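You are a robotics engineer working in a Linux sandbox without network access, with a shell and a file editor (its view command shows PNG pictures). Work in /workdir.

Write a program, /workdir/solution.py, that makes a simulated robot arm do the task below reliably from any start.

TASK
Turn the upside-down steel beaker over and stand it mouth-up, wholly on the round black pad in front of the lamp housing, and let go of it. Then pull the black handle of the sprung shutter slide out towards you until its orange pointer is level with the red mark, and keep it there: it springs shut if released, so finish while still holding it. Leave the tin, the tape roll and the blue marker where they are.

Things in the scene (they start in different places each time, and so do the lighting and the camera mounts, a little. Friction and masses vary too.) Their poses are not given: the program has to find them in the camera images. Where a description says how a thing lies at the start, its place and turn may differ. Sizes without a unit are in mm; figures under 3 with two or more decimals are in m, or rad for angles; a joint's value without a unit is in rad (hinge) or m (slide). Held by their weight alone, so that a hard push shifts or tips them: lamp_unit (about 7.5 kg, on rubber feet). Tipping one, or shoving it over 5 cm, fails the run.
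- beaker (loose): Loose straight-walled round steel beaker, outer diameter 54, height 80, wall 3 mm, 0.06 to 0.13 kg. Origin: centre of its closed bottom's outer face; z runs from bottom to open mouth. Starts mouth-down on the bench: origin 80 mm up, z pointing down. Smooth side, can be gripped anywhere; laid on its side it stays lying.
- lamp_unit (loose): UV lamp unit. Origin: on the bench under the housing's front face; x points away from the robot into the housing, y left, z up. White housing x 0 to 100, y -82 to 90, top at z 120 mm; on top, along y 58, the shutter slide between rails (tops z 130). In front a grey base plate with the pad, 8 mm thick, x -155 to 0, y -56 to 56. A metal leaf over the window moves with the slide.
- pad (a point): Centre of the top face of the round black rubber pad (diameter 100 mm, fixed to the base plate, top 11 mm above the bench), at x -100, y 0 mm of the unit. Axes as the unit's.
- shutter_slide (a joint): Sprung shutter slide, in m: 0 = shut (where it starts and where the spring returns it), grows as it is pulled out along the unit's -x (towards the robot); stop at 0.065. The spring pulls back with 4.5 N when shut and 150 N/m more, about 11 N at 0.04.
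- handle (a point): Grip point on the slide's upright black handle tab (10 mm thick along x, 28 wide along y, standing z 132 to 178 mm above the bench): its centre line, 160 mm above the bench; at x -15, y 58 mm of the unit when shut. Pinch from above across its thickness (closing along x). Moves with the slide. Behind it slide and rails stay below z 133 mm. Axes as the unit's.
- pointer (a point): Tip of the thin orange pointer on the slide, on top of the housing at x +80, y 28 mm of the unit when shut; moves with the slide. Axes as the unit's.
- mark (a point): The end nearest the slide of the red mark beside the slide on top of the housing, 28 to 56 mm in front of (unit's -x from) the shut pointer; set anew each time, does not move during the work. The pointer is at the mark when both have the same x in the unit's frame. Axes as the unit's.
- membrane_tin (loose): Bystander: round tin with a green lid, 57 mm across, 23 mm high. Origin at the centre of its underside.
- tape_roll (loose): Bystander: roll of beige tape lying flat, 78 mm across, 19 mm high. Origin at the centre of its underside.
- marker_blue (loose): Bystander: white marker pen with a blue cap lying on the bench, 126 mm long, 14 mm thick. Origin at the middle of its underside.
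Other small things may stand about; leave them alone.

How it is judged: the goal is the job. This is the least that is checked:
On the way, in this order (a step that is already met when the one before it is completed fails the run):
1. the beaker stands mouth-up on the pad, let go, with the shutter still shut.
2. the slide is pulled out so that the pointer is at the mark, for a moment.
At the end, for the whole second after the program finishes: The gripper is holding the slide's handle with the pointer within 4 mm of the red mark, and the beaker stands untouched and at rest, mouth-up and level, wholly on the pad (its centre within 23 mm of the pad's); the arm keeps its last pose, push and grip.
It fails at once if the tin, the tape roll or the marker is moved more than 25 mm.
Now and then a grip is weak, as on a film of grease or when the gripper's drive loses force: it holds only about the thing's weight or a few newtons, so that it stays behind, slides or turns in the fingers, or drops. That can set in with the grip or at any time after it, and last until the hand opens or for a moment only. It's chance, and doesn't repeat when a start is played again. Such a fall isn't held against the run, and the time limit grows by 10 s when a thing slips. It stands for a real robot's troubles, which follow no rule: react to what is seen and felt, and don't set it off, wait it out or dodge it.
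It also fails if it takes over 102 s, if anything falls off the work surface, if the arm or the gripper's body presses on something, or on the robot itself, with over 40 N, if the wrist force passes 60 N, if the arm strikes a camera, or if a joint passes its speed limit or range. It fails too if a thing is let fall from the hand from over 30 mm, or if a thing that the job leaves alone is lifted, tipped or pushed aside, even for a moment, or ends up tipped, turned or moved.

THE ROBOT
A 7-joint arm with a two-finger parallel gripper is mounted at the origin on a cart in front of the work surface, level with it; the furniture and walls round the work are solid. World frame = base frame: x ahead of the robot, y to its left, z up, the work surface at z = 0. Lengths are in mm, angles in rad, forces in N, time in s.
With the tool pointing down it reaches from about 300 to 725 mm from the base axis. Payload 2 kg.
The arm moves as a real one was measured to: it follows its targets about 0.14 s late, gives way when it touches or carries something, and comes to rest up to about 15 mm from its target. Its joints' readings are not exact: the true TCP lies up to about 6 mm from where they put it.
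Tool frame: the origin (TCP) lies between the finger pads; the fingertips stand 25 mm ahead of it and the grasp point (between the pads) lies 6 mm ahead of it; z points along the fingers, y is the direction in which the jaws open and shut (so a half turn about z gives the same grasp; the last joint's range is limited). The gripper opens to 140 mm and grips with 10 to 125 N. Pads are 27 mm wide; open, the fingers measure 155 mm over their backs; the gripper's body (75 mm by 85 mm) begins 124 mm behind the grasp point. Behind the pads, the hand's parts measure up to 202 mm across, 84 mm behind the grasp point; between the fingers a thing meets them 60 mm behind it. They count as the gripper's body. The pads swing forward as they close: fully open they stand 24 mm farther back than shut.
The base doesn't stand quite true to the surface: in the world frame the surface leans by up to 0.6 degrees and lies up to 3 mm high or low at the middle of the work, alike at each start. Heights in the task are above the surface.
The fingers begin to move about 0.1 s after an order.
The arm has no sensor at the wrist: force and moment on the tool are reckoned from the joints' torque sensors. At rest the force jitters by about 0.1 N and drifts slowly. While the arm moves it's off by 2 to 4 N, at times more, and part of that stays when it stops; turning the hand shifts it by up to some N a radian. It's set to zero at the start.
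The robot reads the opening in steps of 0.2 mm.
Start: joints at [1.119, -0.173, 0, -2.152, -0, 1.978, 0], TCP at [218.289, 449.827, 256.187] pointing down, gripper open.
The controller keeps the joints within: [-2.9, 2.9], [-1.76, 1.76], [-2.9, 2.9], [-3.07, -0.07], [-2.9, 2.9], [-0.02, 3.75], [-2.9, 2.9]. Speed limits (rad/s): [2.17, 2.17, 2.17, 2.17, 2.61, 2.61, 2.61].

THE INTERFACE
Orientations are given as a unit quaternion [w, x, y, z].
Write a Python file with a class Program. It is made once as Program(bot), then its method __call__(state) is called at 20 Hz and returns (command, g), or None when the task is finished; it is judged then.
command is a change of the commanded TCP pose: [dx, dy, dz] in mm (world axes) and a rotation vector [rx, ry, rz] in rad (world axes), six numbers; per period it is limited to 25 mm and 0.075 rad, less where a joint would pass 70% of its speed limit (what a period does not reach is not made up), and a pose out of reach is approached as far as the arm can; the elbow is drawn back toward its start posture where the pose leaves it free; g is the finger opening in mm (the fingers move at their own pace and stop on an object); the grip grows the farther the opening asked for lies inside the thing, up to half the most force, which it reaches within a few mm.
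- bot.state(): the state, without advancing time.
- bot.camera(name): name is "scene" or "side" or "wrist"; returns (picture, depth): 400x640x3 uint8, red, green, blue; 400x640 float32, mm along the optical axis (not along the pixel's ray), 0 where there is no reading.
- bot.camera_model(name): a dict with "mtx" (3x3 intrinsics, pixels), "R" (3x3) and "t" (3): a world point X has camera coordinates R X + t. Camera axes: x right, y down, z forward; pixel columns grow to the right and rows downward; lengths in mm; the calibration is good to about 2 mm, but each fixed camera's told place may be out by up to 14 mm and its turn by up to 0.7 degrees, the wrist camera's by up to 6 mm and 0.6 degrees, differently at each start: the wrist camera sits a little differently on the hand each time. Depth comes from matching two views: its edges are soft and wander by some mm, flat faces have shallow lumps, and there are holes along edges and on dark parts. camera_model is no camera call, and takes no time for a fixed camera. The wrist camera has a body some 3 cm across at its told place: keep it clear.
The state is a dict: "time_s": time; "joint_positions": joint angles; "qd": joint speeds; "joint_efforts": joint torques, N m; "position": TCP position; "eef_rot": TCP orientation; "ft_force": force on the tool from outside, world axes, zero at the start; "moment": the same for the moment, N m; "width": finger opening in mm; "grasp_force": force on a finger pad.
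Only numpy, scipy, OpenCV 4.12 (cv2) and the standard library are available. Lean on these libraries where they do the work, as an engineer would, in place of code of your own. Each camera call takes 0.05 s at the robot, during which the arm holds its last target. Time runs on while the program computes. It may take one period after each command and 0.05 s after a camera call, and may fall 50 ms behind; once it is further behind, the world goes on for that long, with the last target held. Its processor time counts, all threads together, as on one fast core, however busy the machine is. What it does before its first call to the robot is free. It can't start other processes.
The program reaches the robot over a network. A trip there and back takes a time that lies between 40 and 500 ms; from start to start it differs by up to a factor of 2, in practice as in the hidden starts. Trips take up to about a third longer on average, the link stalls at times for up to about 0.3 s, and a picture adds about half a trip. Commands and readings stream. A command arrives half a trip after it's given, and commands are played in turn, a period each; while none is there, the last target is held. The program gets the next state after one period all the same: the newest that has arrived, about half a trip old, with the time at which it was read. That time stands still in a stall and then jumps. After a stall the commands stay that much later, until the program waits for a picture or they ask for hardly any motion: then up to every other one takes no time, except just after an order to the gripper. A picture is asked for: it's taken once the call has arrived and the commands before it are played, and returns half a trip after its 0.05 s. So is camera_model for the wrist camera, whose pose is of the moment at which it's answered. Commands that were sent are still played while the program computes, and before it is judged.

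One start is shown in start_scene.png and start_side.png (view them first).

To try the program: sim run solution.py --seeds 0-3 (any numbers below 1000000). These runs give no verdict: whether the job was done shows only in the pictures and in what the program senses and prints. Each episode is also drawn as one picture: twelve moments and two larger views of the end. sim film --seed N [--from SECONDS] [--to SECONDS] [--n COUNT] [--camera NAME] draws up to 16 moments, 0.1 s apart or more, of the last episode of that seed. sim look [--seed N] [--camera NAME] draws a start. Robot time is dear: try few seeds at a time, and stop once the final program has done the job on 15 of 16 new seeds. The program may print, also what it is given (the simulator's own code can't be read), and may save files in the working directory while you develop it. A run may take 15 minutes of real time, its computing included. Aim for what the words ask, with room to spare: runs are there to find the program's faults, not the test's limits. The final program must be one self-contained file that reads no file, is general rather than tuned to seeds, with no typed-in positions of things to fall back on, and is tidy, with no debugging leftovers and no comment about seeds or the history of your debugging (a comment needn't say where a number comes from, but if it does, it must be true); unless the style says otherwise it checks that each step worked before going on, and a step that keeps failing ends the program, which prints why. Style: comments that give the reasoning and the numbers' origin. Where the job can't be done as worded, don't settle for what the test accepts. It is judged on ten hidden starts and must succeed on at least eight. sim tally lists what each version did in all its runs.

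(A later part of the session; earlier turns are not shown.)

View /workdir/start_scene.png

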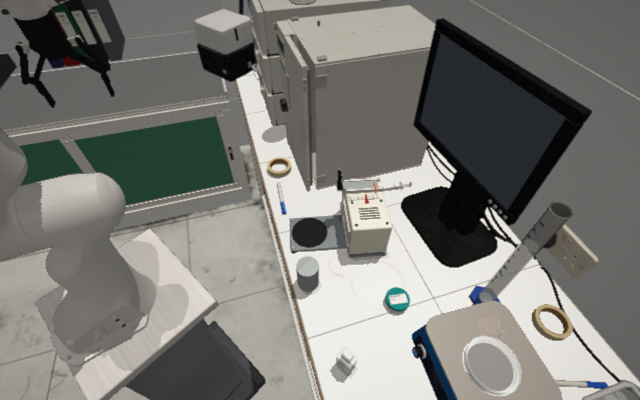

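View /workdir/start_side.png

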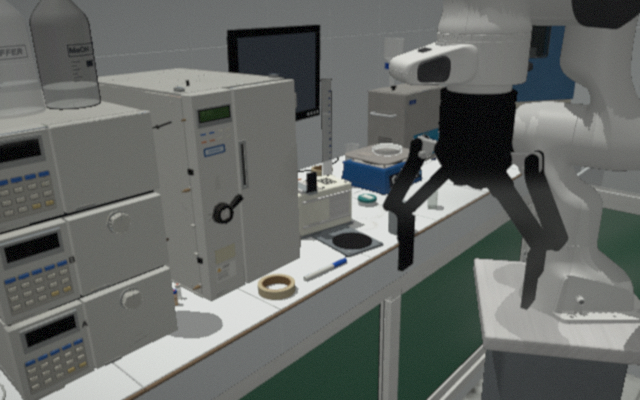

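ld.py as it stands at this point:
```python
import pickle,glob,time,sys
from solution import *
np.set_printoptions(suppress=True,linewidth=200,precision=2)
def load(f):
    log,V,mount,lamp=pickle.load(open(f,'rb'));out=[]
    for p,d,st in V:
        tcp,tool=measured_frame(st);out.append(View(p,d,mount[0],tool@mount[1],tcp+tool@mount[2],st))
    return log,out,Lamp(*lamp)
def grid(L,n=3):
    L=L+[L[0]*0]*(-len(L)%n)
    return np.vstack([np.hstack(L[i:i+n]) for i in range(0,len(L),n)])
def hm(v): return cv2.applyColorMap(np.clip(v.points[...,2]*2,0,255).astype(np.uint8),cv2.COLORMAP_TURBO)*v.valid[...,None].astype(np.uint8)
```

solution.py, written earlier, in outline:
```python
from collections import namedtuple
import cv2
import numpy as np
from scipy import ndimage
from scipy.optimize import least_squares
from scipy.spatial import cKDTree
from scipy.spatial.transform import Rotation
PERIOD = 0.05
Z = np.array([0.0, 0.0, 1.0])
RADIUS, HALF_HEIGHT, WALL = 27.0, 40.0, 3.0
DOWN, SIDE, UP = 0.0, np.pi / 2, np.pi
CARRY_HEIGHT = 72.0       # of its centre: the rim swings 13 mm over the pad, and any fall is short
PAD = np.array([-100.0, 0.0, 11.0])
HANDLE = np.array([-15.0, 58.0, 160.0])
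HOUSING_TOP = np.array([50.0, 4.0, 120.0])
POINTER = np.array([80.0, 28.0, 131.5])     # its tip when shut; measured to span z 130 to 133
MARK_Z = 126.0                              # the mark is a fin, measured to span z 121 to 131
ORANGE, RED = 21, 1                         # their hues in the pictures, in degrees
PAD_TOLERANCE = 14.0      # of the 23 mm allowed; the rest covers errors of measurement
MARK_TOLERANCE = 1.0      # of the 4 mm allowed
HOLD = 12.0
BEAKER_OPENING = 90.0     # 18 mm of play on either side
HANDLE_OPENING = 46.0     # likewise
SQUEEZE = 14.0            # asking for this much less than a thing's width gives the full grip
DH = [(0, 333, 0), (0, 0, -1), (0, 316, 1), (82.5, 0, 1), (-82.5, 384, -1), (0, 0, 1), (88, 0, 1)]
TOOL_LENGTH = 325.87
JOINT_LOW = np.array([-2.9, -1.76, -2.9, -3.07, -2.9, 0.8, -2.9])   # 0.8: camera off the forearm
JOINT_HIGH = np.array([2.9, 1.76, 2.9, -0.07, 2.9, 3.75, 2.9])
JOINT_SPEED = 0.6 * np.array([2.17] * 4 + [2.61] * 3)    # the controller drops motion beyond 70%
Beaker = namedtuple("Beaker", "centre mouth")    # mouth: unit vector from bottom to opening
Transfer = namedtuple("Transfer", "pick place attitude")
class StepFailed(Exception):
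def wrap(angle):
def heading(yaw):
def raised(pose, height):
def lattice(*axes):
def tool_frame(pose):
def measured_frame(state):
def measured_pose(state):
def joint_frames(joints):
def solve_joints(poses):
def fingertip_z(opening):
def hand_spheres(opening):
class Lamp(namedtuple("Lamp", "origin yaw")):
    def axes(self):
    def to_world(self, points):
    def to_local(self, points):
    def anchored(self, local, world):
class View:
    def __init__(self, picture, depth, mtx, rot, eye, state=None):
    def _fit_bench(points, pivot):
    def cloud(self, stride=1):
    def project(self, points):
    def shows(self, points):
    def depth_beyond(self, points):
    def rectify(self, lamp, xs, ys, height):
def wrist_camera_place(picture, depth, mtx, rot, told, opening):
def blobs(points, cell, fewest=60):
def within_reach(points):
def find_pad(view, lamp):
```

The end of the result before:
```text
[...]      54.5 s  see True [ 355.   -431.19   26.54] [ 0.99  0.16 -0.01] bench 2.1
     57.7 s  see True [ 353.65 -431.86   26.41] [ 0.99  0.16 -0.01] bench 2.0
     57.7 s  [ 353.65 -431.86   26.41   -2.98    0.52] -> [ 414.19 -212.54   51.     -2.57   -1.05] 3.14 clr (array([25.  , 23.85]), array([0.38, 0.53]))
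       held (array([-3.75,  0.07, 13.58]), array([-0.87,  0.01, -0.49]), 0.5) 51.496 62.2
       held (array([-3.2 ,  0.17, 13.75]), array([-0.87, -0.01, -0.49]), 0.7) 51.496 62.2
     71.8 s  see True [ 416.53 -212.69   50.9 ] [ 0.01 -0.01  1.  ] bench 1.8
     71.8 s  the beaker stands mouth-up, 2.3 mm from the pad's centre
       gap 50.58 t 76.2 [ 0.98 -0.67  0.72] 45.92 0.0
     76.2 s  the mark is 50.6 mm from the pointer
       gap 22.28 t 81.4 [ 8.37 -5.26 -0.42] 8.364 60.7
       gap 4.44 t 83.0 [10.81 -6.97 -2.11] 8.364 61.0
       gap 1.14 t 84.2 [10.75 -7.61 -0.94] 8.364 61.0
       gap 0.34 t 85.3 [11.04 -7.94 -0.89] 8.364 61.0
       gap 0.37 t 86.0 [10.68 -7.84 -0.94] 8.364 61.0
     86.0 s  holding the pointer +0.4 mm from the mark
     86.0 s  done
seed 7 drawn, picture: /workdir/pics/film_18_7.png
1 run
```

```bash
cd /workdir; sim film --seed 6 --from 15 --to 27 --n 16 --camera wrist; python3 - <<'E'
from ld import *
F=sorted(glob.glob('data/r_*'))
def show(k,a,b,n=3):
    log,V,L=load(F[k]);print(k)
    for st,p,tr,g in log[::n]:
        if a<st['time_s']<b: print(round(st['time_s'],2),p,measured_pose(st)-p,st['joint_positions'],st['ft_force'],g,round(st['width'],1),round(st['grasp_force'],1))
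show(2,13.5,24,4);show(1,28.5,32);show(3,32,35,2)
log,V,L=load(F[0])
import solution
be=solution.beaker_evidence
def b2(v,p,b):
    e=be(v,p,b);print('      ev',round(e,2),len(p),b.centre,b.mouth);return e
solution.beaker_evidence=b2
v=[v for v in V if abs(v.state['time_s']-36.2)<.2][0];print(find_beaker(v,L))
log,V,L=load(F[2]);print(find_beaker(V[-1],L))
cv2.imwrite('pics/a.png',grid([v.picture[...,::-1],hm(v),V[-1].picture[...,::-1],hm(V[-1])],2))
E
```

View /workdir/pics/a.png

```text
picture: /workdir/pics/part_0_6.png
2
13.78 [ 283.58 -366.8    71.86   -2.22    0.77] [ 2.83 -6.01 -1.7   0.01  0.03] [-2.22 -0.66  1.78 -2.51 -0.23  2.49  1.96] [-2.99 -6.15  0.81] 40.0 50.5 62.0
13.97 [ 287.65 -370.56   71.88   -2.27    0.67] [-1.35 -2.14 -1.21  0.06  0.13] [-2.21 -0.66  1.77 -2.51 -0.23  2.49  1.96] [-2.95 -6.1   0.41] 40.0 50.5 62.0
14.18 [ 293.97 -376.41   71.9    -2.34    0.52] [-9.41  1.7   1.14  0.12  0.27] [-2.21 -0.66  1.76 -2.51 -0.21  2.48  1.95] [-3.05 -4.69  0.13] 40.0 50.5 62.0
14.37 [ 300.3  -382.26   71.92   -2.42    0.36] [-15.71   4.87   2.75   0.15   0.35] [-2.24 -0.61  1.73 -2.5  -0.16  2.47  1.9 ] [-2.23 -3.49  0.84] 40.0 50.5 62.0
14.58 [ 306.63 -388.11   71.94   -2.49    0.21] [-19.13   1.65   1.5    0.14   0.35] [-2.34 -0.5   1.72 -2.45 -0.09  2.45  1.81] [-4.3  -4.32  1.67] 40.0 50.5 62.0
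14.59 [ 312.96 -393.96   71.96   -2.57    0.06] [-25.39   7.1    1.42   0.21   0.49] [-2.35 -0.5   1.72 -2.45 -0.09  2.44  1.81] [-4.39 -4.17  1.54] 40.0 50.5 62.0
14.98 [ 319.29 -399.81   71.98   -2.64   -0.1 ] [-27.65   2.48  -0.84   0.16   0.39] [-2.53 -0.32  1.75 -2.4   0.03  2.42  1.68] [-4.68 -4.85  1.14] 40.0 50.5 62.0
15.18 [ 325.62 -405.66   72.     -2.72   -0.25] [-24.29  13.42  -6.38   0.18   0.43] [-2.61 -0.29  1.79 -2.38  0.16  2.42  1.61] [-3.66 -4.16  0.22] 40.0 50.5 62.0
15.37 [ 331.94 -411.51   72.02   -2.79   -0.4 ] [-26.93  13.33  -9.6    0.18   0.45] [-2.73 -0.28  1.84 -2.36  0.34  2.4   1.47] [-3.15 -4.06  0.74] 40.0 50.5 62.0
15.57 [ 338.27 -417.36   72.04   -2.87   -0.56] [-23.69  17.52  -7.25   0.18   0.41] [-2.83 -0.28  1.85 -2.34  0.6   2.35  1.28] [-5.   -3.99 -0.66] 40.0 50.5 62.0
15.78 [ 344.38 -423.     72.06   -2.94   -0.7 ] [-13.37  28.5    0.77   0.17   0.33] [-2.87 -0.35  1.79 -2.33  0.94  2.2   1.05] [-3.66 -2.82 -2.57] 40.0 50.5 62.1
15.97 [ 347.54 -425.93   72.07   -2.98   -0.78] [-10.04  32.97   6.52   0.14   0.25] [-2.89 -0.55  1.7  -2.33  1.23  1.94  0.9 ] [-4.53 -4.38 -3.12] 40.0 50.5 62.1
16.18 [ 347.77 -426.14   72.07   -2.98   -0.79] [-1.86 30.77  8.24  0.09  0.17] [-2.9  -0.85  1.61 -2.33  1.49  1.65  0.84] [-3.84 -3.87 -0.37] 40.0 50.5 62.1
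16.37 [ 347.77 -426.14   72.07   -2.98   -0.79] [-1.19 27.43 -5.22  0.06  0.16] [-2.9  -1.03  1.59 -2.36  1.64  1.52  0.83] [-3.87 -3.36 -1.76] 40.0 50.5 62.1
16.58 [ 347.77 -426.14   72.07   -2.98   -0.79] [ -6.29  26.6  -11.85   0.04   0.16] [-2.9  -1.09  1.59 -2.38  1.69  1.48  0.82] [-3.51 -2.64 -2.7 ] 40.0 50.5 62.1
16.76 [ 347.77 -426.14   72.07   -2.98   -0.79] [-6.82 24.63 -8.43  0.04  0.16] [-2.9  -1.09  1.58 -2.38  1.69  1.48  0.82] [-2.48 -4.15 -2.25] 40.0 50.5 62.1
17.32 [ 347.77 -426.14   71.35   -2.98   -0.79] [-6.82 24.16 -6.79  0.04  0.16] [-2.9  -1.09  1.58 -2.38  1.69  1.48  0.82] [-2.76 -4.01 -2.77] 40.0 50.5 62.1
17.52 [ 347.67 -426.26   61.35   -2.98   -0.79] [-6.54 24.32  3.3   0.04  0.16] [-2.9  -1.09  1.58 -2.38  1.69  1.48  0.82] [-3.5  -4.29 -2.94] 40.0 50.5 62.1
17.72 [ 347.52 -426.44   45.93   -2.98   -0.8 ] [-1.4  26.27 20.9   0.03  0.14] [-2.9  -1.09  1.58 -2.38  1.71  1.46  0.82] [-3.57 -3.98 -3.37] 40.0 50.5 62.1
17.92 [ 347.47 -426.49   41.09   -2.98   -0.8 ] [ 7.89 31.04 24.89  0.03  0.1 ] [-2.9  -1.16  1.58 -2.4   1.79  1.38  0.82] [-2.83 -3.3  -1.53] 40.0 50.5 62.1
18.12 [ 347.47 -426.49   41.09   -2.98   -0.8 ] [ 9.71 34.44 11.94  0.04  0.09] [-2.9  -1.32  1.58 -2.42  1.91  1.25  0.82] [-3.24 -2.95 -2.37] 40.0 50.5 62.0
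18.32 [ 347.47 -426.49   41.09   -2.98   -0.8 ] [-0.5  32.96 -4.67  0.05  0.13] [-2.9  -1.45  1.58 -2.42  1.97  1.18  0.83] [-3.78 -3.16 -1.74] 40.0 50.5 62.0
18.52 [ 347.47 -426.49   41.09   -2.98   -0.8 ] [-2.84 31.3  -5.05  0.05  0.14] [-2.9  -1.48  1.57 -2.42  1.98  1.17  0.84] [-3.31 -3.03 -1.49] 40.0 50.5 62.1
18.73 [ 347.47 -426.49   41.09   -2.98   -0.8 ] [-2.77 30.73 -4.21  0.05  0.14] [-2.9  -1.48  1.57 -2.42  1.98  1.17  0.84] [-3.69 -3.61 -1.81] 40.0 50.5 62.1
18.93 [ 347.47 -426.49   41.09   -2.98   -0.8 ] [-0.94 30.73 -3.13  0.05  0.13] [-2.9  -1.48  1.57 -2.43  1.99  1.16  0.84] [-4.5  -3.01 -1.46] 40.0 50.5 62.1
19.09 [ 347.47 -426.49   41.09   -2.98   -0.8 ] [12.78 30.65  5.37  0.03  0.07] [-2.9  -1.53  1.57 -2.44  2.08  1.09  0.88] [-2.78 -2.07 -2.62] 40.0 50.5 62.1
19.32 [ 347.47 -426.49   41.09   -2.98   -0.8 ] [14.96 27.07  3.78  0.    0.04] [-2.9  -1.69  1.57 -2.47  2.25  0.98  0.97] [-1.53 -2.1  -1.37] 40.0 50.5 62.1
19.52 [ 347.47 -426.49   41.09   -2.98   -0.8 ] [ 6.51 23.53 -8.09 -0.    0.06] [-2.9  -1.75  1.59 -2.48  2.3   0.96  0.98] [-4.52 -2.75  1.47] 40.0 50.5 62.3
19.69 [ 347.47 -426.49   41.09   -2.98   -0.8 ] [ 6.3  22.81 -7.96 -0.01  0.05] [-2.9  -1.75  1.6  -2.49  2.32  0.96  0.98] [-2.81 -3.64 -1.75] 40.0 50.5 62.2
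19.91 [ 347.47 -426.49   41.09   -2.98   -0.8 ] [ 7.64 21.78 -8.01 -0.01  0.03] [-2.9  -1.75  1.61 -2.49  2.34  0.96  0.99] [-2.43 -2.98 -1.38] 40.0 50.5 62.1
20.12 [ 347.47 -426.49   41.09   -2.98   -0.8 ] [ 9.78 21.87 -6.62 -0.02  0.02] [-2.9  -1.75  1.61 -2.49  2.35  0.95  0.99] [-3.08 -2.71 -1.87] 40.0 50.5 62.1
20.15 [ 347.47 -426.49   41.09   -2.98   -0.8 ] [10.12 21.93 -6.31 -0.02  0.02] [-2.9  -1.75  1.61 -2.49  2.35  0.95  0.99] [-2.86 -1.95 -1.72] 40.0 50.5 62.1
20.52 [ 347.47 -426.49   41.09   -2.98   -0.8 ] [12.56 22.72 -3.93 -0.02  0.01] [-2.9  -1.75  1.61 -2.5   2.36  0.94  1.  ] [-3.66 -3.23 -1.62] 40.0 50.5 62.1
20.72 [ 347.47 -426.49   41.09   -2.98   -0.8 ] [12.91 22.93 -3.63 -0.02  0.01] [-2.9  -1.75  1.61 -2.5   2.37  0.94  1.  ] [-3.58 -3.66 -1.75] 40.0 50.5 62.1
20.91 [ 347.47 -426.49   41.09   -2.98   -0.8 ] [12.93 22.95 -3.61 -0.02  0.01] [-2.9  -1.75  1.61 -2.5   2.37  0.94  1.  ] [-3.67 -3.47 -1.81] 40.0 50.5 62.1
21.12 [ 347.47 -426.49   41.09   -2.98   -0.8 ] [12.93 22.95 -3.6  -0.02  0.01] [-2.9  -1.75  1.61 -2.5   2.37  0.94  1.  ] [-3.5  -3.56 -1.65] 40.0 50.5 62.1
21.3 [ 347.47 -426.49   41.09   -2.98   -0.8 ] [12.94 22.95 -3.6  -0.02  0.01] [-2.9  -1.75  1.61 -2.5   2.37  0.94  1.  ] [-3.42 -3.39 -1.76] 40.0 50.5 62.1
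21.52 [ 347.47 -426.49   41.09   -2.98   -0.8 ] [12.96 23.   -3.59 -0.02  0.01] [-2.9  -1.75  1.61 -2.5   2.37  0.94  1.  ] [-3.51 -3.47 -1.99] 40.0 50.5 62.1
21.72 [ 347.47 -426.49   41.09   -2.98   -0.8 ] [13.07 23.25 -3.54 -0.02  0.01] [-2.9  -1.75  1.61 -2.5   2.37  0.94  1.  ] [-3.17 -3.6  -1.71] 40.0 50.5 62.1
21.93 [ 347.47 -426.49   41.09   -2.98   -0.8 ] [13.2  23.51 -3.49 -0.02  0.01] [-2.9  -1.75  1.61 -2.5   2.37  0.94  1.  ] [-3.52 -3.25 -1.9 ] 40.0 50.5 62.1
22.12 [ 347.47 -426.49   41.09   -2.98   -0.8 ] [13.28 23.67 -3.46 -0.02  0.01] [-2.9  -1.75  1.61 -2.5   2.37  0.94  1.  ] [-3.62 -3.48 -1.8 ] 40.0 50.5 62.1
22.32 [ 347.47 -426.49   41.09   -2.98   -0.8 ] [13.32 23.75 -3.44 -0.02  0.01] [-2.9  -1.75  1.61 -2.5   2.37  0.94  1.  ] [-3.74 -3.24 -1.55] 40.0 50.5 62.1
22.52 [ 347.47 -426.49   41.09   -2.98   -0.8 ] [13.34 23.79 -3.44 -0.02  0.01] [-2.9  -1.75  1.61 -2.5   2.37  0.94  1.  ] [-3.59 -3.15 -1.75] 40.0 50.5 62.1
22.73 [ 347.47 -426.49   41.09   -2.98   -0.8 ] [13.34 23.79 -3.43 -0.02  0.01] [-2.9  -1.75  1.61 -2.5   2.37  0.94  1.  ] [-3.79 -3.04 -1.81] 40.0 50.5 62.1
22.92 [ 347.47 -426.49   47.09   -2.98   -0.8 ] [13.34 23.79 -9.43 -0.02  0.01] [-2.9  -1.75  1.61 -2.5   2.37  0.94  1.  ] [-3.59 -2.8  -1.77] 40.0 50.5 62.1
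23.1 [ 347.47 -426.49   83.08   -2.98   -0.8 ] [ 13.4   23.76 -45.26  -0.02   0.01] [-2.9  -1.75  1.61 -2.5   2.37  0.94  1.  ] [-3.46 -3.3  -1.97] 40.0 50.5 62.1
23.32 [ 347.47 -426.49  119.6    -2.98   -0.8 ] [ 17.09  23.57 -67.31  -0.02  -0.  ] [-2.9  -1.75  1.58 -2.5   2.36  0.92  1.01] [-2.63 -4.33 -3.48] 40.0 50.5 62.1
23.52 [ 347.47 -426.49  125.99   -2.98   -0.8 ] [  4.42  23.76 -52.7   -0.03   0.06] [-2.9  -1.71  1.5  -2.5   2.22  0.94  1.  ] [-4.73 -4.14 -3.76] 90.0 50.5 62.0
23.73 [ 347.47 -426.49  125.99   -2.98   -0.8 ] [  5.64  22.11 -18.3   -0.04   0.05] [-2.89 -1.57  1.43 -2.5   2.07  1.01  0.97] [-3.94 -3.28 -0.93] 90.0 50.5 62.1
23.93 [ 347.47 -426.49  125.99   -2.98   -0.8 ] [ 6.63 21.15 -8.52 -0.05  0.03] [-2.88 -1.46  1.42 -2.49  2.    1.08  0.94] [-3.08 -3.28 -2.79] 90.0 83.1 0.0
1
28.62 [ 342.04 -456.68   31.74   -0.92   -0.52] [  1.21  -2.64 -10.04  -0.     0.  ] [-0.96  0.85  0.05 -1.25 -0.04  1.58  0.02] [ 3.54 -3.86 -1.08] 90.0 90.0 0.0
28.76 [ 342.04 -456.68   31.74   -0.92   -0.52] [ 2.39 -3.59 -7.09 -0.    0.01] [-0.96  0.84  0.05 -1.25 -0.03  1.58  0.02] [ 3.91 -3.73 -0.76] 90.0 90.0 0.0
28.9 [ 342.04 -456.68   31.74   -0.92   -0.52] [ 2.92 -3.79 -3.77 -0.    0.01] [-0.96  0.84  0.04 -1.25 -0.03  1.58  0.01] [ 3.26 -4.5  -1.17] 90.0 90.0 0.0
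29.07 [ 342.04 -456.68   31.74   -0.92   -0.52] [ 2.92 -3.41 -0.37  0.    0.01] [-0.96  0.83  0.04 -1.25 -0.03  1.57  0.01] [ 4.18 -4.85 -1.69] 90.0 90.0 0.0
29.19 [ 342.04 -456.68   31.74   -0.92   -0.52] [ 2.7  -2.97  1.53  0.    0.01] [-0.96  0.83  0.04 -1.25 -0.03  1.57  0.01] [ 3.65 -4.59 -1.44] 90.0 90.0 0.0
29.38 [ 342.04 -456.68   31.74   -0.92   -0.52] [ 2.06 -2.06  3.1   0.    0.01] [-0.95  0.83  0.04 -1.25 -0.03  1.56  0.01] [ 3.85 -4.3  -1.28] 76.0 90.0 0.0
29.52 [ 342.04 -456.68   31.74   -0.92   -0.52] [ 1.51 -1.4   3.48  0.    0.  ] [-0.95  0.83  0.04 -1.25 -0.03  1.56  0.01] [ 3.81 -4.67 -1.46] 70.0 90.0 0.0
29.67 [ 342.04 -456.68   31.74   -0.92   -0.52] [ 1.01 -0.88  3.66  0.    0.  ] [-0.95  0.83  0.04 -1.25 -0.02  1.56  0.01] [ 3.5  -4.7  -1.12] 64.0 90.0 0.0
29.82 [ 342.04 -456.68   31.74   -0.92   -0.52] [ 0.78 -0.65  3.72  0.    0.  ] [-0.95  0.83  0.04 -1.25 -0.02  1.56  0.01] [ 3.45 -4.85 -1.17] 58.0 76.3 0.0
29.97 [ 342.04 -456.68   31.74   -0.92   -0.52] [ 0.72 -0.6   3.73  0.    0.  ] [-0.95  0.83  0.03 -1.25 -0.02  1.56  0.01] [ 3.26 -5.18 -1.14] 52.0 68.7 0.0
30.12 [ 342.04 -456.68   31.74   -0.92   -0.52] [ 0.69 -0.6   3.73  0.    0.  ] [-0.95  0.83  0.03 -1.25 -0.02  1.56  0.01] [ 3.53 -5.   -1.06] 46.0 62.6 0.0
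30.27 [ 342.04 -456.68   31.74   -0.92   -0.52] [ 0.66 -0.6   3.72  0.    0.  ] [-0.95  0.83  0.03 -1.25 -0.02  1.56  0.01] [ 3.33 -5.07 -0.86] 40.0 56.6 0.0
30.42 [ 342.04 -456.68   31.74   -0.92   -0.52] [ 0.82 -0.64  4.16  0.    0.  ] [-0.95  0.83  0.03 -1.25 -0.02  1.56  0.  ] [ 4.27 -5.56  1.95] 40.0 52.2 47.2
30.57 [ 342.04 -456.68   31.74   -0.92   -0.52] [ 0.85 -0.64  4.4   0.    0.  ] [-0.95  0.82  0.03 -1.25 -0.02  1.55  0.  ] [ 4.15 -4.79  0.05] 40.0 51.2 62.5
30.72 [ 342.04 -456.68   38.16   -0.92   -0.52] [ 0.77 -0.63 -2.06  0.    0.  ] [-0.95  0.82  0.03 -1.25 -0.02  1.55  0.  ] [ 3.87 -4.42 -1.09] 40.0 54.8 4.1
30.87 [ 342.04 -456.68   54.03   -0.92   -0.52] [  0.77  -0.63 -17.94   0.     0.  ] [-0.95  0.82  0.03 -1.25 -0.02  1.55  0.  ] [ 3.81 -4.22 -0.93] 40.0 54.9 3.3
31.0 [ 342.04 -456.68   69.5    -0.92   -0.52] [  0.76  -0.62 -33.4    0.     0.  ] [-0.95  0.82  0.03 -1.25 -0.02  1.55  0.  ] [ 3.99 -4.61 -1.24] 40.0 54.9 3.3
31.16 [ 342.04 -456.68   75.33   -0.92   -0.52] [  0.08   0.01 -37.02   0.    -0.  ] [-0.94  0.82  0.03 -1.25 -0.02  1.55  0.  ] [ 3.86 -4.46 -2.05] 40.0 54.9 3.0
31.32 [ 342.04 -456.68   75.33   -0.92   -0.52] [ -1.66   2.03 -23.72   0.    -0.01] [-0.94  0.8   0.03 -1.25 -0.02  1.52  0.  ] [ 4.14 -4.06  0.31] 40.0 51.7 2.5
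31.46 [ 342.04 -456.68   75.33   -0.92   -0.52] [-1.86  2.85 -5.95  0.   -0.01] [-0.94  0.78  0.03 -1.25 -0.02  1.5   0.  ] [ 4.43 -4.96 -1.51] 40.0 40.3 0.0
31.62 [ 342.04 -456.68   75.33   -0.92   -0.52] [-1.31  2.1   6.45  0.    0.  ] [-0.94  0.76  0.03 -1.25 -0.02  1.48  0.  ] [ 4.13 -5.25 -0.77] 40.0 40.0 0.0
31.74 [ 342.04 -456.68   75.33   -0.92   -0.52] [-1.39  2.03  7.3   0.    0.  ] [-0.94  0.76  0.03 -1.25 -0.02  1.48  0.  ] [ 3.87 -5.17 -2.02] 40.0 40.0 0.0
3
32.02 [ 355.04 -437.22   30.38   -2.96    0.52] [-1.22  1.09  1.01  0.01 -0.  ] [-0.6   0.56 -0.09 -1.75 -0.37  1.94  2.46] [-2.8   0.29  1.04] 52.0 64.6 0.0
32.12 [ 355.04 -437.22   30.38   -2.96    0.52] [-1.2   1.16  1.09  0.01 -0.  ] [-0.6   0.56 -0.09 -1.75 -0.37  1.94  2.46] [-2.75  0.2   1.16] 48.0 60.4 0.0
32.22 [ 355.04 -437.22   30.38   -2.96    0.52] [-1.2   1.12  1.17  0.01 -0.  ] [-0.6   0.56 -0.09 -1.75 -0.37  1.94  2.46] [-2.24 -0.13  1.27] 44.0 56.6 0.0
32.33 [ 355.04 -437.22   30.38   -2.96    0.52] [-1.11  1.06  1.35  0.01 -0.  ] [-0.6   0.56 -0.09 -1.75 -0.37  1.94  2.46] [-3.79  1.76  5.06] 40.0 53.3 29.5
32.42 [ 355.04 -437.22   30.38   -2.96    0.52] [-0.93  0.87  1.69  0.01 -0.  ] [-0.6   0.56 -0.1  -1.75 -0.37  1.94  2.46] [-3.06  1.02  3.49] 40.0 51.5 62.4
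32.52 [ 355.04 -437.22   30.38   -2.96    0.52] [-0.92  0.89  1.79  0.01 -0.  ] [-0.59  0.56 -0.1  -1.75 -0.37  1.94  2.46] [-2.9   0.51  0.82] 40.0 51.5 62.2
32.62 [ 355.04 -437.22   33.59   -2.96    0.52] [-1.    0.94 -1.44  0.01 -0.  ] [-0.59  0.56 -0.1  -1.75 -0.37  1.94  2.46] [-2.7   0.47  1.45] 40.0 51.5 62.3
32.73 [ 355.04 -437.22   41.09   -2.96    0.52] [-1.06  0.98 -8.93  0.   -0.  ] [-0.59  0.56 -0.1  -1.75 -0.36  1.94  2.46] [-2.76  0.61  0.9 ] 40.0 51.5 62.2
32.83 [ 355.04 -437.22   52.68   -2.96    0.52] [ -1.1    1.03 -20.49   0.    -0.  ] [-0.59  0.56 -0.1  -1.75 -0.36  1.94  2.46] [-2.76  0.57  0.74] 40.0 51.5 62.2
32.92 [ 355.04 -437.22   64.06   -2.96    0.52] [ -1.14   1.07 -31.84   0.    -0.  ] [-0.59  0.56 -0.1  -1.75 -0.36  1.94  2.46] [-2.86  0.57  0.03] 40.0 51.5 62.2
32.98 [ 355.04 -437.22   71.15   -2.96    0.52] [ -1.11   1.   -38.83   0.    -0.  ] [-0.59  0.56 -0.11 -1.75 -0.36  1.94  2.46] [-2.69  1.01 -0.4 ] 40.0 51.5 62.2
33.12 [ 355.04 -437.22   73.96   -2.96    0.52] [  0.01  -0.54 -37.7    0.    -0.  ] [-0.59  0.56 -0.11 -1.74 -0.36  1.93  2.46] [-3.12  0.28 -1.67] 40.0 51.5 62.2
33.23 [ 355.04 -437.22   73.96   -2.96    0.52] [  0.62  -1.5  -28.98  -0.    -0.  ] [-0.58  0.55 -0.11 -1.74 -0.36  1.91  2.46] [-1.99  0.99  0.41] 40.0 51.5 62.1
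33.32 [ 355.04 -437.22   73.96   -2.96    0.52] [  1.49  -2.01 -19.13  -0.01  -0.  ] [-0.58  0.54 -0.11 -1.73 -0.36  1.9   2.46] [-1.43 -0.13  1.4 ] 40.0 54.6 5.8
33.42 [ 355.04 -437.22   73.96   -2.96    0.52] [  2.43  -2.02 -10.34  -0.01  -0.  ] [-0.58  0.52 -0.11 -1.73 -0.36  1.89  2.46] [-1.1   0.76  0.97] 40.0 50.8 68.6
33.52 [ 355.04 -437.22   73.96   -2.96    0.52] [ 3.   -1.85 -5.63 -0.01 -0.01] [-0.58  0.51 -0.11 -1.73 -0.36  1.88  2.46] [-2.28 -0.13  0.2 ] 40.0 50.8 68.6
33.59 [ 355.04 -437.22   73.96   -2.96    0.52] [ 3.1  -1.83 -5.07 -0.01 -0.01] [-0.58  0.51 -0.11 -1.73 -0.36  1.88  2.46] [-1.75 -0.3  -0.38] 40.0 50.8 68.6
33.71 [ 355.04 -437.22   73.96   -2.96    0.52] [ 2.91 -1.74 -5.05 -0.01 -0.01] [-0.58  0.51 -0.11 -1.73 -0.36  1.88  2.46] [-2.12 -0.13 -1.26] 40.0 50.8 68.6
34.08 [ 355.68 -434.79   73.96   -2.96    0.51] [ 2.11 -4.19 -4.99 -0.02  0.01] [-0.58  0.51 -0.11 -1.73 -0.36  1.88  2.46] [-1.78 -0.45 -0.52] 40.0 50.8 68.6
34.19 [ 357.17 -429.14   73.96   -2.95    0.47] [ 0.65 -9.82 -4.98 -0.03  0.05] [-0.58  0.51 -0.11 -1.73 -0.36  1.88  2.46] [-1.9  -0.31 -0.39] 40.0 50.8 68.6
34.3 [ 359.51 -420.25   73.96   -2.93    0.4 ] [ -1.27 -18.37  -4.98  -0.03   0.11] [-0.58  0.51 -0.11 -1.73 -0.36  1.88  2.45] [-1.96 -0.45 -1.19] 40.0 50.8 68.6
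34.41 [ 362.49 -408.94   73.96   -2.91    0.33] [ -2.6  -29.34  -5.28  -0.04   0.19] [-0.58  0.51 -0.11 -1.73 -0.36  1.88  2.44] [-1.95 -0.43 -0.85] 40.0 50.8 68.6
34.52 [ 365.47 -397.63   73.96   -2.89    0.25] [ -0.44 -38.95  -7.46  -0.05   0.24] [-0.58  0.5  -0.11 -1.75 -0.35  1.92  2.43] [-1.51 -1.06 -0.39] 40.0 50.8 68.6
34.62 [ 368.44 -386.32   73.96   -2.87    0.17] [  3.23 -44.86  -9.83  -0.05   0.27] [-0.58  0.47 -0.12 -1.8  -0.32  1.97  2.41] [-2.31 -0.9  -0.76] 40.0 50.8 68.6
34.72 [ 371.42 -375.01   73.96   -2.85    0.09] [  6.13 -47.79 -10.8   -0.06   0.28] [-0.58  0.41 -0.12 -1.87 -0.29  2.05  2.38] [-1.98 -0.   -0.31] 40.0 50.8 68.6
34.82 [ 374.4  -363.7    73.95   -2.83    0.01] [  6.28 -49.17  -9.78  -0.06   0.29] [-0.6   0.35 -0.11 -1.96 -0.25  2.13  2.34] [-3.71 -0.62 -0.21] 40.0 50.8 68.6
34.92 [ 377.38 -352.38   73.95   -2.81   -0.07] [  4.82 -49.15  -7.95  -0.06   0.28] [-0.62  0.29 -0.11 -2.05 -0.19  2.21  2.28] [-3.58 -1.89 -1.15] 40.0 50.8 68.6
None
None
```

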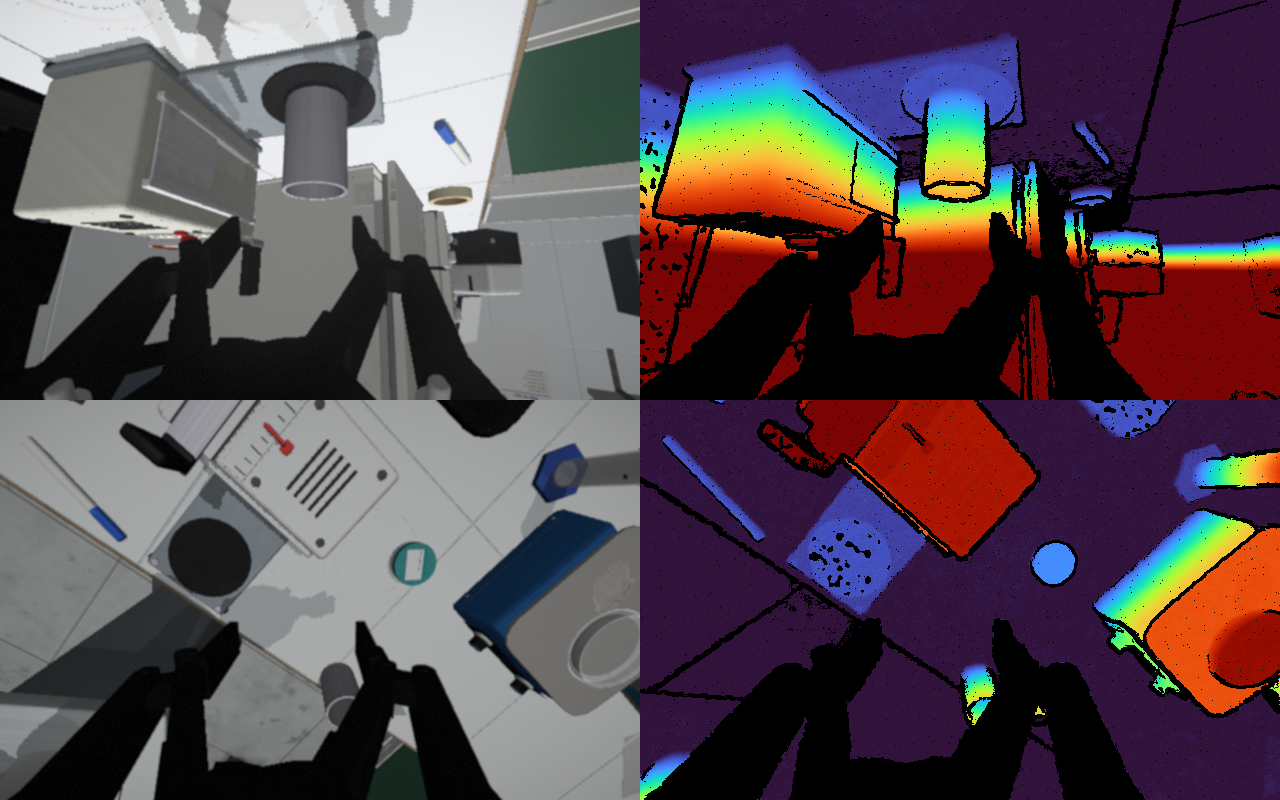

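```bash
cd /workdir; cat > idn.py <<'E'
from ld import *
F=sorted(glob.glob('data/r_*'))
logs=[pickle.load(open(f,'rb'))[0] for f in F]
def jac(q):
    fr=joint_frames(q[None])[0];tcp=fr[6,:3,3]+TOOL_LENGTH*fr[6,:3,2]
    return np.c_[np.cross(fr[:,:3,2],tcp-fr[:,:3,3])/1000,fr[:,:3,2]].T,tcp,fr[6,:3,:3]
Q0=np.array([1.119,-.173,0,-2.152,0,1.978,0])
def simu(log,k):
    q=log[0][0]['joint_positions'].copy();out=[]
    for st,p,tr,g in log:
        G,R=tool_frame(p)
        for it in range(2):
            J,t,r=jac(q);Jp=np.linalg.pinv(J);q=q+Jp@np.r_[(G-t)/1000,Rotation.from_matrix(R@r.T).as_rotvec()]
            if it==0:q=q+(np.eye(7)-Jp@J)@(k*(Q0-q))
        out.append(q)
    return np.array(out)
if __name__=='__main__':
  log=logs[2][:220];S=simu(log,np.eye(7)[2]*.03)
  for i in range(0,220,5):
    st,p,tr,g=log[i];print(round(st['time_s'],2),p,st['joint_positions'],S[max(0,i-6)],solve_joints(p[None])[0][0])
  for name,w in dict(q3=[0,0,1,0,0,0,0],q234=[0,1,1,1,0,0,0],q35=[0,0,1,0,1,0,0],no1=[0,1,1,1,1,1,1],no17=[0,1,1,1,1,1,0]).items():
    for k in(.02,.05,.1):
        r=[]
        for log in logs:
            log=log[:230] if log is logs[2] else log[:600]
            S=simu(log,k*np.array(w));Q=np.array([l[0]['joint_positions'] for l in log]);r.append(np.sqrt(np.mean((S[:-6,2]-Q[6:,2])**2)))
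        print(name,k,np.round(r,3).tolist())
E
python3 idn.py
```

```text
0.0 [218.71 449.82 244.02   1.12  -0.  ] [ 1.12 -0.17 -0.   -2.15 -0.    1.98 -0.  ] [ 1.12 -0.17 -0.   -2.15 -0.    1.98  0.  ] [ 1.12 -0.17  0.   -2.15  0.    1.98  0.  ]
0.17 [218.71 449.82 244.02   1.12  -0.  ] [ 1.12 -0.17 -0.   -2.15  0.    1.98 -0.  ] [ 1.12 -0.17 -0.   -2.15 -0.    1.98  0.  ] [ 1.12 -0.17  0.   -2.15  0.    1.98  0.  ]
0.84 [218.71 449.82 244.02   1.12  -0.  ] [ 1.12 -0.17 -0.   -2.15  0.    1.98  0.  ] [ 1.12 -0.17 -0.   -2.15 -0.    1.98  0.  ] [ 1.12 -0.17  0.   -2.15  0.    1.98  0.  ]
1.48 [230.61 408.65 243.83   1.11  -0.  ] [ 1.12 -0.17 -0.   -2.15 -0.    1.98  0.  ] [ 1.12 -0.17 -0.   -2.15 -0.    1.98  0.  ] [ 1.06 -0.27  0.   -2.25 -0.    1.98 -0.05]
1.75 [262.12 317.83 243.38   1.09  -0.  ] [ 1.12 -0.18 -0.02 -2.17 -0.    1.98 -0.01] [ 1.1  -0.24 -0.02 -2.22 -0.01  1.98 -0.03] [ 0.88 -0.45  0.   -2.41 -0.    1.97 -0.21]
2.0 [317.09 236.54 242.78   1.07  -0.  ] [ 1.06 -0.31 -0.1  -2.3  -0.03  1.96 -0.11] [ 1.03 -0.42 -0.1  -2.39 -0.04  1.97 -0.14] [ 0.64 -0.5   0.   -2.46 -0.    1.96 -0.43]
2.24 [365.94 150.52 242.13   1.05  -0.  ] [ 0.95 -0.45 -0.21 -2.41 -0.09  1.95 -0.26] [ 0.93 -0.51 -0.21 -2.46 -0.11  1.95 -0.29] [ 0.39 -0.5   0.   -2.46 -0.    1.96 -0.66]
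2.49 [391.85  55.04 241.49   1.02  -0.  ] [ 0.83 -0.49 -0.32 -2.43 -0.16  1.95 -0.43] [ 0.82 -0.53 -0.34 -2.46 -0.18  1.95 -0.46] [ 0.14 -0.5   0.   -2.46 -0.    1.96 -0.88]
2.74 [398.13 -43.62 240.85   1.    -0.  ] [ 0.71 -0.5  -0.42 -2.43 -0.21  1.95 -0.6 ] [ 0.71 -0.56 -0.45 -2.45 -0.25  1.93 -0.62] [-0.11 -0.48  0.   -2.45 -0.    1.97 -1.11]
2.99 [ 423.8  -137.83  240.35    0.98   -0.  ] [ 0.56 -0.53 -0.51 -2.43 -0.27  1.94 -0.78] [ 0.58 -0.59 -0.56 -2.45 -0.32  1.92 -0.79] [-0.31 -0.34  0.   -2.33 -0.    1.99 -1.3 ]
3.24 [ 453.03 -203.86  240.04    0.97   -0.  ] [ 0.44 -0.52 -0.61 -2.4  -0.29  1.95 -0.98] [ 0.51 -0.5  -0.69 -2.35 -0.34  1.93 -0.98] [-0.42 -0.18  0.   -2.17 -0.    1.99 -1.39]
3.48 [ 456.74 -212.24  240.      0.97    0.  ] [ 0.39 -0.4  -0.72 -2.27 -0.24  1.98 -1.17] [ 0.5  -0.31 -0.84 -2.18 -0.25  1.96 -1.19] [-0.43 -0.16  0.   -2.15 -0.    1.99 -1.4 ]
3.73 [ 456.74 -212.24  240.      0.97    0.  ] [ 0.34 -0.26 -0.72 -2.18 -0.18  1.98 -1.26] [ 0.46 -0.24 -0.83 -2.14 -0.19  1.97 -1.25] [-0.43 -0.16  0.   -2.15 -0.    1.99 -1.4 ]
3.98 [ 456.74 -212.24  240.      0.97    0.  ] [ 0.29 -0.22 -0.67 -2.17 -0.16  1.98 -1.27] [ 0.4  -0.23 -0.78 -2.14 -0.18  1.97 -1.27] [-0.43 -0.16  0.   -2.15 -0.    1.99 -1.4 ]
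4.7 [ 452.17 -216.41  236.64    0.88    0.02] [ 0.2  -0.21 -0.59 -2.17 -0.14  1.98 -1.29] [ 0.35 -0.22 -0.74 -2.15 -0.16  1.98 -1.28] [-0.46 -0.17  0.   -2.17  0.02  2.   -1.35]
4.94 [ 437.53 -229.74  225.88    0.61    0.09] [ 0.16 -0.21 -0.57 -2.17 -0.12  1.98 -1.29] [ 0.29 -0.22 -0.7  -2.16 -0.14  1.99 -1.25] [-0.53 -0.21  0.   -2.25  0.09  2.08 -1.18]
5.2 [ 421.51 -244.33  214.12    0.31    0.16] [ 0.07 -0.21 -0.54 -2.19 -0.07  2.03 -1.16] [ 0.19 -0.26 -0.66 -2.23 -0.1   2.05 -1.08] [-0.6  -0.28  0.   -2.38  0.16  2.19 -0.99]
5.44 [ 405.5  -258.91  202.36    0.      0.24] [-0.04 -0.23 -0.51 -2.28 -0.04  2.14 -0.97] [ 0.07 -0.33 -0.62 -2.35 -0.09  2.17 -0.85] [-0.64 -0.37  0.   -2.52  0.2   2.33 -0.77]
5.67 [ 389.5  -273.49  190.61   -0.3     0.31] [-0.14 -0.3  -0.46 -2.4  -0.03  2.26 -0.76] [-0.07 -0.41 -0.55 -2.49 -0.1   2.31 -0.6 ] [-0.66 -0.45  0.   -2.66  0.19  2.5  -0.5 ]
5.95 [ 374.5  -287.14  179.59   -0.58    0.38] [-0.28 -0.39 -0.37 -2.56 -0.03  2.43 -0.47] [-0.22 -0.48 -0.45 -2.64 -0.13  2.47 -0.32] [-0.67 -0.5   0.   -2.79  0.07  2.67 -0.14]
6.21 [ 362.71 -297.88  170.93   -0.8     0.44] [-0.43 -0.45 -0.25 -2.71 -0.05  2.6  -0.17] [-0.39 -0.51 -0.31 -2.76 -0.19  2.63 -0.01] [-0.67 -0.52  0.   -2.86 -0.15  2.77  0.25]
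6.46 [ 353.27 -306.48  163.99   -0.98    0.48] [-0.58 -0.48 -0.09 -2.81 -0.11  2.73  0.12] [-0.55 -0.52 -0.15 -2.84 -0.26  2.74  0.29] [-0.69 -0.52  0.   -2.88 -0.41  2.81  0.65]
6.69 [ 344.37 -314.59  157.46   -1.15    0.52] [-0.72 -0.49  0.07 -2.86 -0.17  2.8   0.37] [-0.7  -0.52  0.02 -2.88 -0.34  2.81  0.56] [-0.69 -0.49  0.   -2.88 -0.68  2.79  1.05]
6.96 [ 334.33 -323.73  150.08   -1.34    0.57] [-0.88 -0.49  0.25 -2.88 -0.23  2.84  0.64] [-0.85 -0.51  0.19 -2.9  -0.42  2.84  0.82] [-0.66 -0.45  0.   -2.84 -0.9   2.69  1.45]
7.21 [ 321.14 -335.75  140.39   -1.59    0.63] [-1.05 -0.5   0.46 -2.89 -0.29  2.85  0.92] [-1.01 -0.51  0.39 -2.89 -0.51  2.83  1.12] [-0.57 -0.36  0.   -2.77 -1.02  2.52  1.84]
7.46 [ 305.39 -350.09  128.82   -1.88    0.7 ] [-1.24 -0.52  0.71 -2.88 -0.36  2.82  1.25] [-1.19 -0.48  0.62 -2.84 -0.61  2.74  1.49] [-0.49 -0.2   0.   -2.64 -1.01  2.29  2.15]
7.7 [ 291.43 -362.8   118.57   -2.14    0.77] [-1.46 -0.52  0.99 -2.79 -0.42  2.67  1.6 ] [-1.36 -0.37  0.86 -2.71 -0.72  2.53  1.89] [-0.46 -0.02  0.   -2.49 -0.93  2.1   2.33]
7.95 [ 287.77 -366.14  115.88   -2.21    0.79] [-1.77 -0.51  1.33 -2.64 -0.45  2.46  1.91] [-1.49 -0.1   1.03 -2.52 -0.87  2.19  2.26] [-0.46  0.03  0.   -2.44 -0.9   2.06  2.37]
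8.2 [ 287.77 -366.14  115.88   -2.21    0.79] [-2.02 -0.5   1.56 -2.53 -0.45  2.36  2.02] [-1.43  0.05  0.98 -2.43 -0.93  2.03  2.39] [-0.46  0.03  0.   -2.44 -0.9   2.06  2.37]
8.43 [ 287.77 -366.14  115.88   -2.21    0.79] [-2.05 -0.5   1.58 -2.51 -0.45  2.35  2.03] [-1.36  0.04  0.91 -2.44 -0.93  2.03  2.39] [-0.46  0.03  0.   -2.44 -0.9   2.06  2.37]
9.01 [ 287.59 -366.14  113.1    -2.21    0.79] [-2.05 -0.5   1.58 -2.51 -0.44  2.35  2.03] [-1.29  0.04  0.84 -2.44 -0.93  2.04  2.38] [-0.46  0.03  0.   -2.44 -0.91  2.06  2.38]
9.26 [ 286.06 -366.15   89.94   -2.21    0.79] [-2.05 -0.5   1.59 -2.51 -0.44  2.35  2.03] [-1.23  0.04  0.78 -2.44 -0.93  2.04  2.39] [-0.46  0.08  0.   -2.45 -0.94  2.1   2.42]
9.49 [ 283.96 -366.17   58.06   -2.21    0.79] [-2.1  -0.5   1.64 -2.51 -0.43  2.36  2.04] [-1.17  0.09  0.72 -2.44 -0.97  2.05  2.44] [-0.48  0.15  0.   -2.44 -0.98  2.15  2.49]
9.76 [ 282.92 -366.18   42.31   -2.21    0.79] [-2.22 -0.51  1.77 -2.51 -0.4   2.43  2.05] [-1.11  0.18  0.65 -2.44 -1.05  2.06  2.52] [-0.48  0.19  0.   -2.44 -1.    2.17  2.52]
10.01 [ 282.9  -366.18   41.94   -2.21    0.79] [-2.3  -0.57  1.86 -2.51 -0.35  2.48  2.05] [-1.06  0.23  0.59 -2.43 -1.1   2.07  2.57] [-0.48  0.19  0.   -2.44 -1.    2.17  2.52]
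10.23 [ 282.9  -366.18   41.94   -2.21    0.79] [-2.31 -0.6   1.88 -2.51 -0.33  2.5   2.05] [-1.02  0.23  0.55 -2.43 -1.09  2.08  2.57] [-0.48  0.19  0.   -2.44 -1.    2.17  2.52]
10.48 [ 282.9  -366.18   41.94   -2.21    0.79] [-2.31 -0.61  1.88 -2.51 -0.31  2.5   2.05] [-0.98  0.22  0.51 -2.43 -1.09  2.09  2.57] [-0.48  0.19  0.   -2.44 -1.    2.17  2.52]
10.76 [ 282.9  -366.18   41.94   -2.21    0.79] [-2.31 -0.62  1.88 -2.51 -0.3   2.51  2.05] [-0.95  0.22  0.47 -2.43 -1.08  2.09  2.57] [-0.48  0.19  0.   -2.44 -1.    2.17  2.52]
11.01 [ 282.9  -366.18   41.94   -2.21    0.79] [-2.31 -0.63  1.88 -2.51 -0.28  2.51  2.04] [-0.91  0.22  0.44 -2.43 -1.07  2.1   2.56] [-0.48  0.19  0.   -2.44 -1.    2.17  2.52]
11.25 [ 282.9  -366.18   41.94   -2.21    0.79] [-2.31 -0.64  1.88 -2.51 -0.27  2.52  2.03] [-0.88  0.21  0.41 -2.43 -1.07  2.1   2.56] [-0.48  0.19  0.   -2.44 -1.    2.17  2.52]
11.51 [ 282.9  -366.18   41.94   -2.21    0.79] [-2.31 -0.64  1.88 -2.51 -0.26  2.52  2.02] [-0.86  0.21  0.38 -2.43 -1.06  2.11  2.56] [-0.48  0.19  0.   -2.44 -1.    2.17  2.52]
11.74 [ 282.9  -366.18   41.94   -2.21    0.79] [-2.31 -0.65  1.88 -2.51 -0.25  2.52  2.01] [-0.83  0.21  0.35 -2.43 -1.06  2.11  2.55] [-0.48  0.19  0.   -2.44 -1.    2.17  2.52]
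11.98 [ 282.9  -366.18   41.94   -2.21    0.79] [-2.31 -0.65  1.88 -2.51 -0.24  2.52  2.01] [-0.8   0.21  0.33 -2.43 -1.06  2.12  2.55] [-0.48  0.19  0.   -2.44 -1.    2.17  2.52]
12.22 [ 282.9  -366.18   41.94   -2.21    0.79] [-2.31 -0.66  1.88 -2.51 -0.24  2.52  2.  ] [-0.78  0.2   0.3  -2.44 -1.05  2.12  2.55] [-0.48  0.19  0.   -2.44 -1.    2.17  2.52]
q3 0.02 [0.15, 0.23, 0.878, 1.583]
q3 0.05 [0.074, 0.128, 0.049, 0.125]
q3 0.1 [0.14, 0.162, 1.032, 0.226]
q234 0.02 [0.136, 0.22, 0.868, 1.618]
q234 0.05 [0.074, 0.13, 0.062, 0.132]
q234 0.1 [0.145, 0.167, 1.064, 0.23]
q35 0.02 [0.093, 0.188, 0.737, 1.632]
q35 0.05 [0.085, 0.122, 0.077, 0.132]
q35 0.1 [0.191, 0.169, 0.175, 0.241]
no1 0.02 [0.138, 0.213, 0.816, 1.75]
no1 0.05 [0.168, 0.118, 0.073, 1.73]
no1 0.1 [1.647, 0.129, 0.105, 0.274]
no17 0.02 [0.089, 0.175, 0.779, 1.663]
no17 0.05 [0.074, 0.125, 0.081, 0.12]
no17 0.1 [0.164, 0.172, 0.181, 0.224]
```

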